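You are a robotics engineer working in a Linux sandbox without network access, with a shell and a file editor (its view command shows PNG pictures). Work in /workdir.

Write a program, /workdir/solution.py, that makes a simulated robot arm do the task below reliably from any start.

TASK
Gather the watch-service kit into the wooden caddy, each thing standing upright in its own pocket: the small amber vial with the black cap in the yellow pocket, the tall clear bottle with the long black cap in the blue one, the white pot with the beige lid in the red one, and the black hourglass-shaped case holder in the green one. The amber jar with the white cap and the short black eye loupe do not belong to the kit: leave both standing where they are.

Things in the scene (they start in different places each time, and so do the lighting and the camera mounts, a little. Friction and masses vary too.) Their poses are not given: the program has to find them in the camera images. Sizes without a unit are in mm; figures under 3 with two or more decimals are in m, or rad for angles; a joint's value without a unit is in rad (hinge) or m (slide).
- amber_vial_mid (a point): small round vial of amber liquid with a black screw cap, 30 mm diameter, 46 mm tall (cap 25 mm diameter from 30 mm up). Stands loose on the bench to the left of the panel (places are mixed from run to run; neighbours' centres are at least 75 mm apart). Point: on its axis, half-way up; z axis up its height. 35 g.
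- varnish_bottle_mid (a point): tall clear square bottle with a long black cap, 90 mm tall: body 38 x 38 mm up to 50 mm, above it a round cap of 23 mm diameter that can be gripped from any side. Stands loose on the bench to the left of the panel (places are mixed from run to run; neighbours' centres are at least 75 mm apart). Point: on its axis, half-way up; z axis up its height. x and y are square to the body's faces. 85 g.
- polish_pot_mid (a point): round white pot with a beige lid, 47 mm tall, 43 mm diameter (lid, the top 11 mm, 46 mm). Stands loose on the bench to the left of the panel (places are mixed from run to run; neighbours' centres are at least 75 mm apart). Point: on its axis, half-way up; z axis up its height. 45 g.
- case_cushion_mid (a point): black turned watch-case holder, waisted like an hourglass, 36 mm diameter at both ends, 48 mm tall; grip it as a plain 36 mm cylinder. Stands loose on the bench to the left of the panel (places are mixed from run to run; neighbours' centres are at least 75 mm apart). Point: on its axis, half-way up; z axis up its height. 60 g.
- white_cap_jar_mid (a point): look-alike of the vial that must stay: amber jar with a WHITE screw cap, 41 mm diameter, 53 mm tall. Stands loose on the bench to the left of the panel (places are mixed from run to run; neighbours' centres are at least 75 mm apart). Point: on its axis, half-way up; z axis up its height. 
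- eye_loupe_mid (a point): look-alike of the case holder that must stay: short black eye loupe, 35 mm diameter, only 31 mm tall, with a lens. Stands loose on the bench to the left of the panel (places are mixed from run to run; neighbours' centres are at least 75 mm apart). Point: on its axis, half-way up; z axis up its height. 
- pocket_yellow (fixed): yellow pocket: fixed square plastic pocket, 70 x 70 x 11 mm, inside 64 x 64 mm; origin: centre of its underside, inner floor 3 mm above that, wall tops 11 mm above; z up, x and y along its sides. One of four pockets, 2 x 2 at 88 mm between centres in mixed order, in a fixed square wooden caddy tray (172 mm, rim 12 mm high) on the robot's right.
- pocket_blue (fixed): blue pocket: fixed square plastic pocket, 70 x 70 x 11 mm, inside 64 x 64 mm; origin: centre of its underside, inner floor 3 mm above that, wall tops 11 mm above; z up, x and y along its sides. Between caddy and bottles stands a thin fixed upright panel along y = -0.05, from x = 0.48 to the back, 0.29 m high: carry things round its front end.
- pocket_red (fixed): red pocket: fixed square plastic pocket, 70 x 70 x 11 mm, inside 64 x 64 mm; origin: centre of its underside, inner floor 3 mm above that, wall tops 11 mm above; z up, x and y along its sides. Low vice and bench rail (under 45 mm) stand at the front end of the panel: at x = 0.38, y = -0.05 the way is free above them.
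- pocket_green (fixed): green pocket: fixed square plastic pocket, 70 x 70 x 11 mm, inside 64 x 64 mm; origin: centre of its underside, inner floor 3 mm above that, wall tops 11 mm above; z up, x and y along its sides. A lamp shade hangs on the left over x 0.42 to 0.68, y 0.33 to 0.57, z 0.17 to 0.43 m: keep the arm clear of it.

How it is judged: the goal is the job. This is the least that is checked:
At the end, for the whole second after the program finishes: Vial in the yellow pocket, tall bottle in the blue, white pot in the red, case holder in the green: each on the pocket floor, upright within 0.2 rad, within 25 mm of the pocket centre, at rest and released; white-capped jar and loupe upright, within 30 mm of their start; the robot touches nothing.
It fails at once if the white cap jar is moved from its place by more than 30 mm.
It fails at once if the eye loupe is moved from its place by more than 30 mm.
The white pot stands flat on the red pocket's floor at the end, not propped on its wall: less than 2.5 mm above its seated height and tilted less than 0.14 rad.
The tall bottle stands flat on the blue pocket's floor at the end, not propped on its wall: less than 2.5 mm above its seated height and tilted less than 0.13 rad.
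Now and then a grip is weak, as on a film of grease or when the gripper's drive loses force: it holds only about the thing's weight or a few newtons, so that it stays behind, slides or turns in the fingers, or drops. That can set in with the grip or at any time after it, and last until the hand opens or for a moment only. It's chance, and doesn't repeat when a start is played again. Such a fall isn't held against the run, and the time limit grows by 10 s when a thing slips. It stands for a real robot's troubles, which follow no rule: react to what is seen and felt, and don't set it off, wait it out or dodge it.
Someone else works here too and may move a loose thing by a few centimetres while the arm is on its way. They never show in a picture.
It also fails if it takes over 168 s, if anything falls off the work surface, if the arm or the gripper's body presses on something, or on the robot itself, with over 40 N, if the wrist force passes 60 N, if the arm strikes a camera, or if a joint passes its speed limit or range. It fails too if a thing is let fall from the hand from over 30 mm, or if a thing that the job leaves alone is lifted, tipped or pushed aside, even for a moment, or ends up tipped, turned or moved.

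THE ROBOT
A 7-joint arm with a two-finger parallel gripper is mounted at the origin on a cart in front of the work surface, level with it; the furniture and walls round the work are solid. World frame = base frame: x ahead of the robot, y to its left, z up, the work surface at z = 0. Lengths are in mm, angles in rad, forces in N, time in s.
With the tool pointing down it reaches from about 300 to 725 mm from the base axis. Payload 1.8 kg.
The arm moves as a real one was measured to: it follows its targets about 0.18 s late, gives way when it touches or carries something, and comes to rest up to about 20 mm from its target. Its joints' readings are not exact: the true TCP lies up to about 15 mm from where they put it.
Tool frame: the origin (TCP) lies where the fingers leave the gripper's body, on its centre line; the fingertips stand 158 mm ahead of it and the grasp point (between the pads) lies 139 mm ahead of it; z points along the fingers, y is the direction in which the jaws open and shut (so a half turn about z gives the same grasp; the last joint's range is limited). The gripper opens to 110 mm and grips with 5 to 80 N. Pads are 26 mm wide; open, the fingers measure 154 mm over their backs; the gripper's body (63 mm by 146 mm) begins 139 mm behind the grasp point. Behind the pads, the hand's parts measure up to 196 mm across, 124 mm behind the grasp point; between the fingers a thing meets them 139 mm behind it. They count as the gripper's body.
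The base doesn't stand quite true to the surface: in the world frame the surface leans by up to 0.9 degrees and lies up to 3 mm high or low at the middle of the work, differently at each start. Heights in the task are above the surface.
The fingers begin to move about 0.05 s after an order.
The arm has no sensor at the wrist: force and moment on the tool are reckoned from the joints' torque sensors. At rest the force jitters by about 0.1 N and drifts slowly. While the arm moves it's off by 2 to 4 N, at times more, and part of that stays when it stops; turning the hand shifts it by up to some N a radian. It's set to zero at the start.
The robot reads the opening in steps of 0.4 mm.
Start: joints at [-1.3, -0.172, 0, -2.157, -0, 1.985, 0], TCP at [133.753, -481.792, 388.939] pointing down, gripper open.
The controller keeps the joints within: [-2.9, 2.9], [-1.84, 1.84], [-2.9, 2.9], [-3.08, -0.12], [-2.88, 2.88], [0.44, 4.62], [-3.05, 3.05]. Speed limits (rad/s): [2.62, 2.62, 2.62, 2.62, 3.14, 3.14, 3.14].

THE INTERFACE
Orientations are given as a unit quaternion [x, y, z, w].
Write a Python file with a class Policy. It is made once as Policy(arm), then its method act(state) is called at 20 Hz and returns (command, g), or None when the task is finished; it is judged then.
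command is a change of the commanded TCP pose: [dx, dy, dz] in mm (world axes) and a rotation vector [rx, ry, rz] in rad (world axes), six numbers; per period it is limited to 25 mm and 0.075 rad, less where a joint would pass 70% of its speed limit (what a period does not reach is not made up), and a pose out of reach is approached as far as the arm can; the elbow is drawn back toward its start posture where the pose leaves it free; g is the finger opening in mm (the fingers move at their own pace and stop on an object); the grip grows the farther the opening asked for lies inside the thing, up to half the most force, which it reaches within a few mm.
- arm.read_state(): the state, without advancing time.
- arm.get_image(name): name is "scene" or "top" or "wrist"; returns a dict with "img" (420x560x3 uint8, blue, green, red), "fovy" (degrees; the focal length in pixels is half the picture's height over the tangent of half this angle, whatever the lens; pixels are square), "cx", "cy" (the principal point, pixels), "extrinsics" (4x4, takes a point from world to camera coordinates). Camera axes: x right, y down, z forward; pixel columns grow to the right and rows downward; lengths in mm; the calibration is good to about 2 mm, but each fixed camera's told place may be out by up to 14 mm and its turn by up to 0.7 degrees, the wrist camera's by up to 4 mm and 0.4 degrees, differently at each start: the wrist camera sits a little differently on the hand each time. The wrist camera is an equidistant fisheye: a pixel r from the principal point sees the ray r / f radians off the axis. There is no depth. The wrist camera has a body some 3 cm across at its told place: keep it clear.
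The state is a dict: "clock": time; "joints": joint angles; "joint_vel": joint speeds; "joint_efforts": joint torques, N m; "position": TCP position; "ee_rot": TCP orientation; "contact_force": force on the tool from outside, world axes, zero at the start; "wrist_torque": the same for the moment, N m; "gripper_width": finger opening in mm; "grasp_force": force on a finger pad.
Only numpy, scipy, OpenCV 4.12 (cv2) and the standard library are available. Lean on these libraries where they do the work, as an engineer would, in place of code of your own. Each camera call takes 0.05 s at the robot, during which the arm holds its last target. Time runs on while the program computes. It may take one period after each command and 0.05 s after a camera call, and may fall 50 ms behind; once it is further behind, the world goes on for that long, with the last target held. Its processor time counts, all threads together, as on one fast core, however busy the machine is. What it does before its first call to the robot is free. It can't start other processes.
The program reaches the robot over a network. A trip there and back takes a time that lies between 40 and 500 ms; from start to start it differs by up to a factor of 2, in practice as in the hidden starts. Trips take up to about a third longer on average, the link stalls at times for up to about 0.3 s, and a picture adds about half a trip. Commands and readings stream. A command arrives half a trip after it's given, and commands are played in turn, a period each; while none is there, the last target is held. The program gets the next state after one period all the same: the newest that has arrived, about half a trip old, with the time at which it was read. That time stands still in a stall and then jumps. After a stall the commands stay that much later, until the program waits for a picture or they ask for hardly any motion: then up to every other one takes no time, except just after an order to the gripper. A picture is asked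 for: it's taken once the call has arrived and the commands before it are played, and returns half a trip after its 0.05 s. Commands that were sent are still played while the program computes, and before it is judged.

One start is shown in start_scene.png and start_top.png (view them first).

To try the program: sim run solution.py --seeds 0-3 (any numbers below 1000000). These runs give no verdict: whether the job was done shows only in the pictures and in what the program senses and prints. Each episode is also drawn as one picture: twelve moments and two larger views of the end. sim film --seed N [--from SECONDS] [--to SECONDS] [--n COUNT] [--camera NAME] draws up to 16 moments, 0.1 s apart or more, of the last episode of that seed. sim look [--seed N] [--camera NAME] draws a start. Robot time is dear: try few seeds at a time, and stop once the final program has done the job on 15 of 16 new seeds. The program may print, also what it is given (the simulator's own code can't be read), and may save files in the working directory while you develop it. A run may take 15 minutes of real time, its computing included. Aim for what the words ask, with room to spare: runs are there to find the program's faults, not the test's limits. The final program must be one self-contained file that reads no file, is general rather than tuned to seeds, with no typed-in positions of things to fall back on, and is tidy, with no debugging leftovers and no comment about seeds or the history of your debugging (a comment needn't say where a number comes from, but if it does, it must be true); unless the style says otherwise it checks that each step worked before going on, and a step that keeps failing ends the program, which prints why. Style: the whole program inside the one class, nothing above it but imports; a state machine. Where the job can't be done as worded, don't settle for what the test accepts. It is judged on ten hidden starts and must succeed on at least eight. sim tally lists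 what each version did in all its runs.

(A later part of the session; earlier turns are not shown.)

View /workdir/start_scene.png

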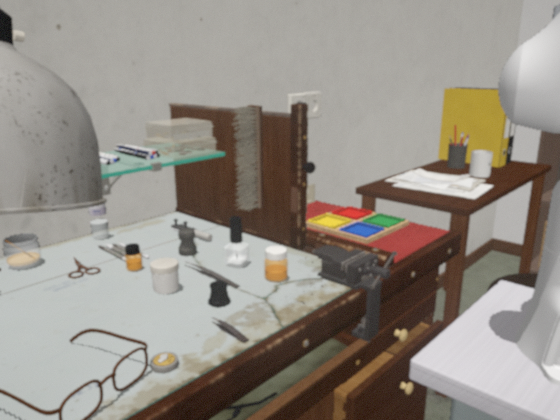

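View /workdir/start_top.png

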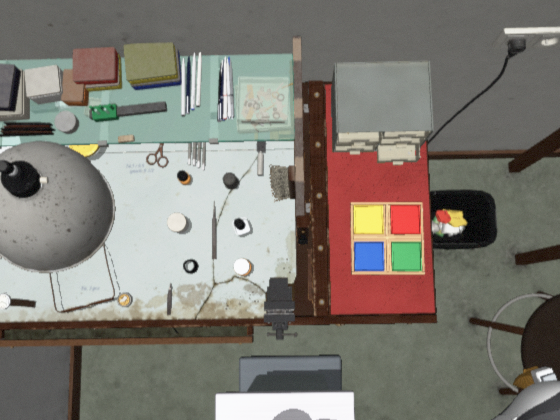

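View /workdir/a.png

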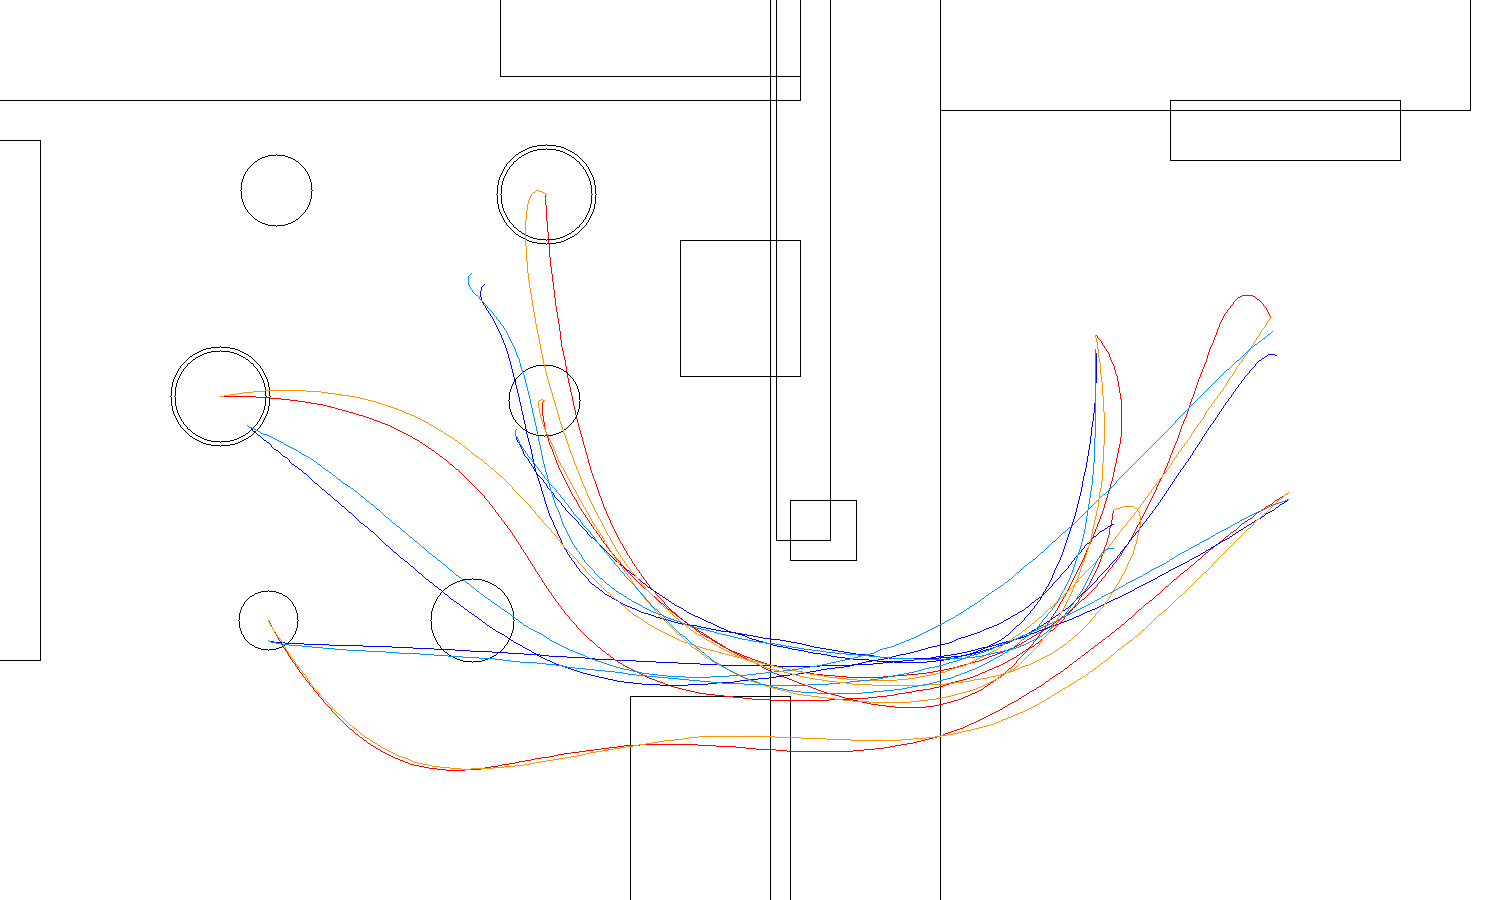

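```bash
cd /workdir; cat solution.py devtail.py > dev.py; sim run dev.py --seeds 1; cat $(ls -t d/r_*.txt | head -1)
```

```text
seed 1: ran (69.38 s, 3.44 s of it while the program computed)
  peaks (forces smoothed over 0.04 s; joint_speed as a share of its limit): {'wrist_N': 25.41, 'joint_speed': 0.47}
  printed:
    /workdir/d/r_1799217076_1287
    poor grip on the holder: letting go
    poor grip on the holder: letting go
    poor grip on the holder: letting go
    poor grip on the holder: letting go
    poor grip on the holder: letting go
    poor grip on the holder: letting go
    giving up: the holder is not in its pocket after 6 tries
    cali surv surv |7 appr desc grip carr alig lowe rele |26 appr desc grip with appr desc grip with appr desc grip with appr desc grip with appr desc grip with appr desc grip with appr
seed 1 drawn, picture: /workdir/pics/film_4_1.png
1 run
0.00 == state_calibrate None 110.38 0.00
0.00 pic 0 pose [ 133.75 -481.79  249.94   -1.3     0.  ] err [-0.14  0.52 -4.82] F [0. 0. 0.] q [-1.3  -0.16  0.   -2.16  0.    1.99 -0.  ]
0.00 == state_survey_caddy None 110.38 0.00
0.00 path [ 500.9 -216.   150.     0.     0. ] room 50.12 crowd 0.00 zmax 249.94 cpu 0.05
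3.64 pic 3 pose [ 500.9 -216.   150.     0.     0. ] err [-4.98  6.07 -0.15] F [ 2.98  8.03 -0.6 ] q [-0.67  0.06  0.26 -2.15 -0.01  2.19 -0.38]
3.64 caddy True [ 542.49 -248.09   -2.25    0.1 ]
3.64 == state_survey_bench None 110.00 0.00
3.64 path [415.  150.  220.    0.    0.3] room 30.02 crowd 0.00 zmax 230.52 cpu 0.06
6.70 pic 4 pose [415.  150.  220.    0.    0.3] err [-1.97 -0.3   3.46] F [1.57 7.93 1.58] q [-0.03 -0.63  0.43 -2.67  0.22  2.35  0.21]
6.70 ident True 1.88 [array([-2.12,  1.5 , -1.75]), array([-2.25,  1.62, -1.12]), array([-2.19,  2.06, -1.94])] [('bottle', array([653.17,  75.71,  46.88])), ('vial', array([443.47, 211.87,  24.88])), ('pot', array([551.95, 239.07,  25.38])), ('holder', array([549.46,  77.43,  25.88])), ('jar', array([442.69, 116.1 ,  28.38])), ('loupe', array([657.72, 209.87,  17.38]))] 
 [[0.14 0.   3.75 0.   1.44 0.89]
 [0.12 0.11 2.62 0.   3.59 1.49]
 [2.98 3.27 1.   1.57 0.67 0.51]
 [1.64 1.03 1.   3.24 0.34 1.89]
 [2.92 0.74 1.17 0.69 0.57 0.63]
 [0.5  0.53 0.37 0.91 0.32 2.83]
 [0.13 0.   1.8  0.02 1.04 0.83]
 [0.56 0.34 1.76 0.33 1.55 0.96]
 [0.08 0.   1.59 0.   1.49 0.91]]
6.70 == state_choose None 110.00 0.00
6.70 == state_approach vial 110.00 0.00
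6.70 path [433.76 213.34 132.88  -0.15   0.1 ] room 41.18 crowd 0.00 zmax 223.46 cpu 0.08
8.95 pic 5 pose [433.76 213.34 132.88  -0.15   0.1 ] err [-5.79 -3.19 -0.82] F [1.25 6.97 0.63] q [ 0.09 -0.17  0.39 -2.48  0.03  2.38  0.6 ]
8.95 track bottle [639.17  61.71  46.88] 0.00 0.00
8.95 track vial [443.98 211.03  33.88] 0.87 9.00
8.95 track pot [552.2  239.32  25.38] 0.90 0.00
8.95 track holder [549.51  77.87  26.88] 0.92 1.00
8.95 track jar [442.53 114.87  25.38] 0.79 -3.00
8.95 track loupe [643.72 195.87  17.38] 0.00 0.00
8.95 track bottle [617.48 -21.68  16.88] 0.06 -30.00
8.95 track loupe [598.94 149.5   -5.62] 0.08 -23.00
10.16 pic 6 pose [438.06 211.74  91.93  -0.15   0.1 ] err [0.85 0.5  0.33] F [ 1.8   5.38 -0.03] q [ 0.18 -0.05  0.29 -2.48 -0.05  2.49  0.65]
10.16 track bottle [639.17  61.71  46.88] 0.00 0.00
10.16 track vial [442.8  211.7   28.93] 0.88 0.00
10.16 track pot [551.2  240.32  25.38] 0.91 0.00
10.16 track holder [548.47  80.48  29.88] 0.95 4.00
10.16 track jar [442.24 116.97  27.38] 0.87 -1.00
10.16 track loupe [643.72 195.87  17.38] 0.00 0.00
10.16 track bottle [599.84   7.88  48.88] 0.06 2.00
10.16 track loupe [594.04 152.89   2.38] 0.09 -15.00
10.16 == state_descend vial 55.94 0.00
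11.59 pic 7 pose [442.8  211.7   39.13  -0.15   0.1 ] err [2.1  0.91 2.2 ] F [3.32 5.78 0.78] q [ 0.27  0.08  0.19 -2.48 -0.12  2.62  0.7 ]
11.59 track vial [442.57 212.48  29.93] 0.78 1.00
11.59 == state_grip vial 55.94 0.00
13.15 pic 8 pose [444.9  212.61  59.32  -0.15   0.1 ] err [ 7.88  2.57 -4.56] F [2.27 5.52 0.28] q [ 0.34  0.05  0.12 -2.48 -0.12  2.62  0.7 ]
13.15 held [-3.34 11.73  0.08  0.  ] [-3.84 10.48  0.13  0.  ] 0.75
13.15 == state_carry vial 24.95 39.99
13.15 path [ 506.34 -296.43   73.49    0.      0.08] room 29.38 crowd 0.06 zmax 125.87 cpu 0.08
16.52 == state_align vial 24.95 39.99
17.03 pic 9 pose [ 506.34 -296.43   73.49    0.      0.08] err [-4.27  1.82 -1.56] F [1.24 6.41 0.71] q [-0.18  0.25 -0.36 -2.15  0.18  2.44 -0.66]
17.03 caddy True [ 541.58 -246.32   -4.58    0.1 ]
17.03 held [-3.84 10.48  0.08  0.  ] [-1.34 -3.77  0.35 -0.5 ] 0.81
17.03 path [ 504.81 -294.55   57.34    0.      0.35] room 122.10 crowd 0.00 zmax 85.51 cpu 0.09
19.09 pic 10 pose [ 504.81 -294.55   57.34    0.      0.35] err [-0.88  3.39  1.37] F [1.36 4.46 1.4 ] q [-0.45  0.17 -0.11 -2.38  0.58  2.77 -1.06]
19.09 caddy True [ 541.83 -245.07   -4.58    0.1 ]
19.09 held [-1.34 -3.77  0.35  0.  ] [-1.34 -3.77  0.35 -0.5 ] 0.90
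20.15 pic 11 pose [ 505.2  -293.41   36.34    0.      0.35] err [1.63 0.23 8.93] F [-0.44  5.83  4.66] q [-0.52  0.21 -0.03 -2.38  0.63  2.82 -1.11]
20.15 caddy True [ 542.19 -244.71   -5.42    0.11]
20.15 held [-1.34 -3.77  0.35  0.  ] [-1.34 -3.77  0.35 -0.25] 0.90
21.05 pic 12 pose [ 505.71 -293.16   35.51    0.      0.35] err [ 3.62 -1.59  9.46] F [-1.39  5.03 10.52] q [-0.56  0.21  0.02 -2.38  0.64  2.84 -1.13]
21.05 caddy True [ 541.6  -244.8    -4.75    0.11]
21.05 held [-1.34 -3.77  0.35  0.  ] [-0.84 -3.77  0.35 -0.25] 0.92
21.94 pic 13 pose [ 504.65 -293.26   36.      0.      0.35] err [ 7.12 -2.71  8.44] F [-1.6   6.88 14.82] q [-0.61  0.22  0.07 -2.38  0.66  2.86 -1.15]
21.94 caddy True [ 541.94 -244.46   -5.42    0.11]
21.94 held [-0.84 -3.77  0.35  0.  ] [-0.84 -2.52  0.35 -0.25] 0.92
22.83 pic 14 pose [ 504.56 -292.91   36.51    0.      0.35] err [ 7.87 -2.76  7.32] F [-0.68  7.97 19.21] q [-0.65  0.22  0.12 -2.39  0.69  2.88 -1.18]
22.83 caddy True [ 541.7  -244.44   -5.5     0.11]
22.83 held [-0.84 -2.52  0.35  0.  ] [-1.34  0.48  0.35 -0.5 ] 0.94
23.22 == state_lower vial 24.95 40.04
24.72 touch True vial [11.39 -3.28 15.94] [ 0.83 10.84 20.05]
24.72 == state_release vial 24.95 40.05
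26.38 pic 15 pose [ 478.14 -292.9   110.11    0.      0.35] err [-11.87  -1.66 -33.68] F [1.03 7.24 0.64] q [-0.74  0.05  0.14 -2.5   0.59  2.8  -1.14]
26.38 caddy True [ 541.28 -245.02   -4.83    0.11]
26.38 track vial [ 515.97 -297.34   25.5 ] 0.62 1.00
26.38 seated vial [13.28 -5.3  22.33]
26.38 == state_choose vial 55.94 0.00
26.38 == state_approach holder 55.94 0.00
26.38 path [534.72  91.94 134.88  -0.75   0.2 ] room 28.23 crowd 0.00 zmax 153.21 cpu 0.08
29.52 pic 16 pose [534.72  91.94 134.88  -0.75   0.2 ] err [-1.52  0.43 -1.97] F [1.05 3.75 2.08] q [-0.54 -0.01  0.77 -2.33 -0.21  2.42  1.12]
29.52 track bottle [652.45  75.2   45.88] 0.96 -1.00
29.52 track pot [537.2  226.32  25.38] 0.00 0.00
29.52 track holder [548.52  76.94  30.88] 0.91 5.00
29.52 track jar [440.75 115.7   25.38] 0.83 -3.00
29.52 track loupe [655.47 208.37  17.38] 0.86 0.00
29.52 track pot [498.26 172.65  17.38] 0.14 -8.00
30.70 pic 17 pose [540.53  84.23  92.12  -0.75   0.2 ] err [-4.97 -2.25  0.88] F [2.6  5.71 0.57] q [-0.32  0.09  0.53 -2.33 -0.32  2.47  1.19]
30.70 track bottle [651.66  75.96  46.88] 0.96 0.00
30.70 track pot [537.2  226.32  25.38] 0.00 0.00
30.70 track holder [548.05  77.63  30.12] 0.89 2.00
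30.70 track jar [441.91 115.92  29.38] 0.80 1.00
30.70 track loupe [654.72 209.12  17.38] 0.83 0.00
30.70 track pot [610.85 202.17  53.38] 0.12 28.00
30.70 == state_descend holder 61.99 0.00
32.14 pic 18 pose [547.95  77.66  40.23  -0.75   0.2 ] err [-1.2  -0.52  1.94] F [0.75 4.54 0.51] q [-0.11  0.22  0.3  -2.31 -0.42  2.58  1.26]
32.14 track holder [547.45  78.16  29.02] 0.87 0.00
32.14 == state_grip holder 61.99 0.00
32.88 == state_withdraw holder 29.86 39.90
34.04 == state_approach holder 61.99 0.00
34.04 path [531.09  89.35 138.02  -0.6    0.2 ] room 52.80 crowd 0.00 zmax 153.58 cpu 0.08
35.75 pic 19 pose [531.09  89.35 138.02  -0.6    0.2 ] err [ 0.65 -2.56  2.58] F [1.22 4.45 1.11] q [ 0.13 -0.03  0.1  -2.33 -0.23  2.41  1.01]
35.75 track bottle [652.14  75.49  47.88] 1.00 1.00
35.75 track pot [566.51 248.21   3.38] 0.02 -22.00
35.75 track holder [548.82  76.69  31.02] 0.90 2.00
35.75 track jar [440.39 116.27  24.38] 0.84 -4.00
35.75 track loupe [656.24 209.51  16.38] 0.87 -1.00
35.75 track pot [585.98 182.1  -20.62] 0.15 -46.00
37.00 pic 20 pose [539.92  82.72  93.92  -0.6    0.2 ] err [-4.18  1.91 -3.05] F [2.04 3.18 1.69] q [ 0.15  0.07  0.06 -2.36 -0.25  2.53  1.01]
37.00 track bottle [651.36  76.47  47.88] 0.96 1.00
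37.00 track pot [537.2  226.32  25.38] 0.00 0.00
37.00 track holder [548.35  77.42  30.92] 0.95 1.00
37.00 track jar [445.31 115.16  38.38] 0.77 10.00
37.00 track loupe [654.97 210.13  17.38] 0.83 0.00
37.00 track pot [583.43 177.1   20.38] 0.14 -5.00
37.00 == state_descend holder 61.99 0.00
38.39 pic 21 pose [548.3   77.42  41.58  -0.6    0.2 ] err [-4.14 -1.04  0.89] F [3.84 2.75 0.57] q [ 0.16  0.18  0.02 -2.35 -0.28  2.64  1.01]
38.39 track holder [548.05  78.17  30.37] 0.87 0.00
39.16 pic 22 pose [548.05  78.17  41.58  -0.6    0.2 ] err [1.09 0.34 3.08] F [2.74 4.55 1.23] q [ 0.18  0.19  0.   -2.34 -0.28  2.64  1.01]
39.16 track holder [547.88  77.95  29.37] 0.86 -1.00
39.16 == state_grip holder 61.99 0.00
39.91 == state_withdraw holder 29.48 16.48
41.05 == state_approach holder 61.99 0.00
41.05 path [531.61  89.13 138.92  -0.6    0.2 ] room 49.68 crowd 0.00 zmax 154.60 cpu 0.07
42.67 pic 23 pose [531.61  89.13 138.92  -0.6    0.2 ] err [ 1.95 -1.77  3.62] F [1.82 5.73 0.28] q [ 0.23 -0.04 -0.   -2.34 -0.24  2.42  1.01]
42.67 track bottle [652.94  75.69  45.88] 0.98 -1.00
42.67 track pot [537.2  226.32  25.38] 0.00 0.00
42.67 track holder [550.02  77.95  30.92] 0.93 1.00
42.67 track jar [440.4  116.49  24.38] 0.83 -4.00
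42.67 track loupe [656.5  209.87  15.38] 0.86 -2.00
42.67 track pot [586.3  184.1  -28.62] 0.17 -54.00
43.92 pic 24 pose [541.16  83.99  94.37  -0.6    0.2 ] err [-6.05  4.11 -4.1 ] F [2.87 3.23 0.52] q [ 0.22  0.07 -0.01 -2.36 -0.24  2.53  1.01]
43.92 track bottle [651.36  76.48  47.88] 0.96 1.00
43.92 track pot [537.2  226.32  25.38] 0.00 0.00
43.92 track holder [549.5   78.69  30.37] 1.00 0.00
43.92 track jar [440.46 116.85  26.38] 0.80 -2.00
43.92 track loupe [654.97 210.37  17.38] 0.83 0.00
43.92 track pot [583.33 175.62  27.38] 0.14 2.00
43.92 == state_descend holder 61.99 0.00
45.29 pic 25 pose [549.5   78.69  41.58  -0.6    0.2 ] err [-4.19 -1.16  1.1 ] F [1.68 4.4  1.56] q [ 0.21  0.19 -0.03 -2.35 -0.27  2.64  1.01]
45.29 track holder [548.84  79.23  29.37] 0.89 -1.00
45.29 == state_grip holder 61.99 0.00
46.05 == state_withdraw holder 27.59 39.84
47.19 == state_approach holder 61.99 0.00
47.19 path [532.56  90.41 138.92  -0.6    0.2 ] room 50.48 crowd 0.00 zmax 154.45 cpu 0.07
48.87 pic 26 pose [532.56  90.41 138.92  -0.6    0.2 ] err [ 2.75 -2.24  3.49] F [1.77 5.12 1.56] q [ 0.24 -0.03 -0.01 -2.34 -0.24  2.42  1.01]
48.87 track bottle [652.42  75.46  46.88] 0.99 0.00
48.87 track pot [537.2  226.32  25.38] 0.00 0.00
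48.87 track holder [549.23  75.74  30.92] 0.91 1.00
48.87 track jar [441.15 116.03  26.38] 0.84 -2.00
48.87 track loupe [655.97 209.37  17.38] 0.86 0.00
48.87 track pot [589.74 181.01 -17.62] 0.17 -43.00
50.11 pic 27 pose [540.36  81.77  94.37  -0.6    0.2 ] err [-6.25  4.51 -3.63] F [1.57 3.44 2.7 ] q [ 0.22  0.06 -0.01 -2.36 -0.24  2.53  1.01]
50.11 track bottle [651.36  76.72  47.88] 0.94 1.00
50.11 track pot [537.2  226.32  25.38] 0.00 0.00
50.11 track holder [548.45  76.48  30.37] 0.98 0.00
50.11 track jar [441.66 116.45  29.38] 0.81 1.00
50.11 track loupe [654.68 209.91  18.38] 0.84 1.00
50.11 track pot [583.81 178.01  18.38] 0.14 -7.00
50.11 == state_descend holder 61.99 0.00
51.49 pic 28 pose [548.45  76.48  41.58  -0.6    0.2 ] err [-4.77 -1.05  0.63] F [1.04 5.1  0.08] q [ 0.21  0.18 -0.04 -2.36 -0.27  2.65  1.01]
51.49 track holder [547.79  77.02  29.37] 0.89 -1.00
52.26 pic 29 pose [547.88  76.99  41.13  -0.6    0.2 ] err [ 1.17 -0.62  2.99] F [1.22 3.96 0.19] q [ 0.21  0.19 -0.04 -2.35 -0.27  2.65  1.01]
52.26 track holder [547.88  76.99  29.92] 0.91 0.00
52.26 == state_grip holder 61.99 0.00
53.01 == state_withdraw holder 27.59 39.91
54.16 == state_approach holder 61.99 0.00
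54.16 path [531.51  88.19 138.92  -0.6    0.2 ] room 47.20 crowd 0.00 zmax 154.55 cpu 0.08
55.88 pic 30 pose [531.51  88.19 138.92  -0.6    0.2 ] err [ 2.07 -2.35  3.66] F [2.36 5.93 1.51] q [ 0.24 -0.04 -0.01 -2.34 -0.24  2.42  1.  ]
55.88 track bottle [652.42  75.46  46.88] 0.99 0.00
55.88 track pot [537.2  226.32  25.38] 0.00 0.00
55.88 track holder [549.49  76.03  31.92] 0.92 2.00
55.88 track jar [440.01 116.6   23.38] 0.83 -5.00
55.88 track loupe [655.97 209.37  17.38] 0.86 0.00
55.88 track pot [586.8  177.6   -2.62] 0.16 -28.00
57.10 pic 31 pose [540.6   82.06  94.82  -0.6    0.2 ] err [-6.02  4.73 -4.02] F [0.7  5.26 1.72] q [ 0.23  0.07 -0.01 -2.36 -0.24  2.53  1.  ]
57.10 track bottle [651.36  76.48  47.88] 0.95 1.00
57.10 track pot [537.2  226.32  25.38] 0.00 0.00
57.10 track holder [548.68  76.76  30.82] 0.98 0.00
57.10 track jar [441.19 116.57  28.38] 0.80 0.00
57.10 track loupe [654.68 209.91  18.38] 0.84 1.00
57.10 track pot [583.25 174.94  29.38] 0.14 4.00
57.10 == state_descend holder 61.99 0.00
58.48 pic 32 pose [548.68  76.76  42.03  -0.6    0.2 ] err [-4.32 -1.18  0.89] F [1.04 5.33 0.21] q [ 0.21  0.18 -0.04 -2.35 -0.27  2.64  1.  ]
58.48 track holder [548.27  77.3   29.82] 0.91 -1.00
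59.25 pic 33 pose [548.35  77.28  41.58  -0.6    0.2 ] err [ 1.05 -0.81  2.92] F [ 0.76  4.57 -0.46] q [ 0.21  0.19 -0.04 -2.34 -0.27  2.64  1.  ]
59.25 track holder [548.35  77.28  30.37] 0.91 0.00
59.25 == state_grip holder 61.99 0.00
60.00 == state_withdraw holder 27.59 39.87
61.15 == state_approach holder 61.99 0.00
61.15 path [531.99  88.48 139.37  -0.6    0.2 ] room 47.20 crowd 0.00 zmax 155.00 cpu 0.07
62.82 pic 34 pose [531.99  88.48 139.37  -0.6    0.2 ] err [ 2.19 -2.28  3.64] F [2.91 3.95 0.73] q [ 0.24 -0.04 -0.01 -2.34 -0.24  2.42  1.  ]
62.82 track bottle [652.15  75.48  47.88] 0.97 1.00
62.82 track pot [537.2  226.32  25.38] 0.00 0.00
62.82 track holder [549.91  76.3   31.37] 0.93 1.00
62.82 track jar [440.01 116.58  23.38] 0.83 -5.00
62.82 track loupe [656.76 210.25  14.38] 0.86 -3.00
62.82 track pot [586.58 176.74   0.38] 0.16 -25.00
64.07 pic 35 pose [541.05  82.33  94.82  -0.6    0.2 ] err [-6.1   4.65 -4.02] F [2.97 5.64 0.64] q [ 0.23  0.07 -0.01 -2.36 -0.24  2.53  1.  ]
64.07 track bottle [651.37  76.48  47.88] 0.94 1.00
64.07 track pot [537.2  226.32  25.38] 0.00 0.00
64.07 track holder [549.13  77.04  30.82] 0.97 0.00
64.07 track jar [441.91 116.53  30.38] 0.81 2.00
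64.07 track loupe [654.97 210.12  17.38] 0.84 0.00
64.07 track pot [586.07 172.34  38.38] 0.11 13.00
64.07 == state_descend holder 61.99 0.00
65.44 pic 36 pose [549.13  77.04  42.03  -0.6    0.2 ] err [-4.36 -1.18  0.91] F [2.07 5.06 0.59] q [ 0.22  0.18 -0.04 -2.35 -0.27  2.64  1.  ]
65.44 track holder [548.47  77.58  29.82] 0.87 -1.00
66.16 pic 37 pose [548.56  77.56  41.58  -0.6    0.2 ] err [ 1.01 -0.85  2.9 ] F [1.28 3.57 0.52] q [ 0.22  0.19 -0.04 -2.34 -0.27  2.64  1.  ]
66.16 track holder [548.65  77.35  29.37] 0.86 -1.00
66.16 == state_grip holder 61.99 0.00
66.86 == state_withdraw holder 27.59 39.87
68.01 == state_approach holder 61.99 0.00
```

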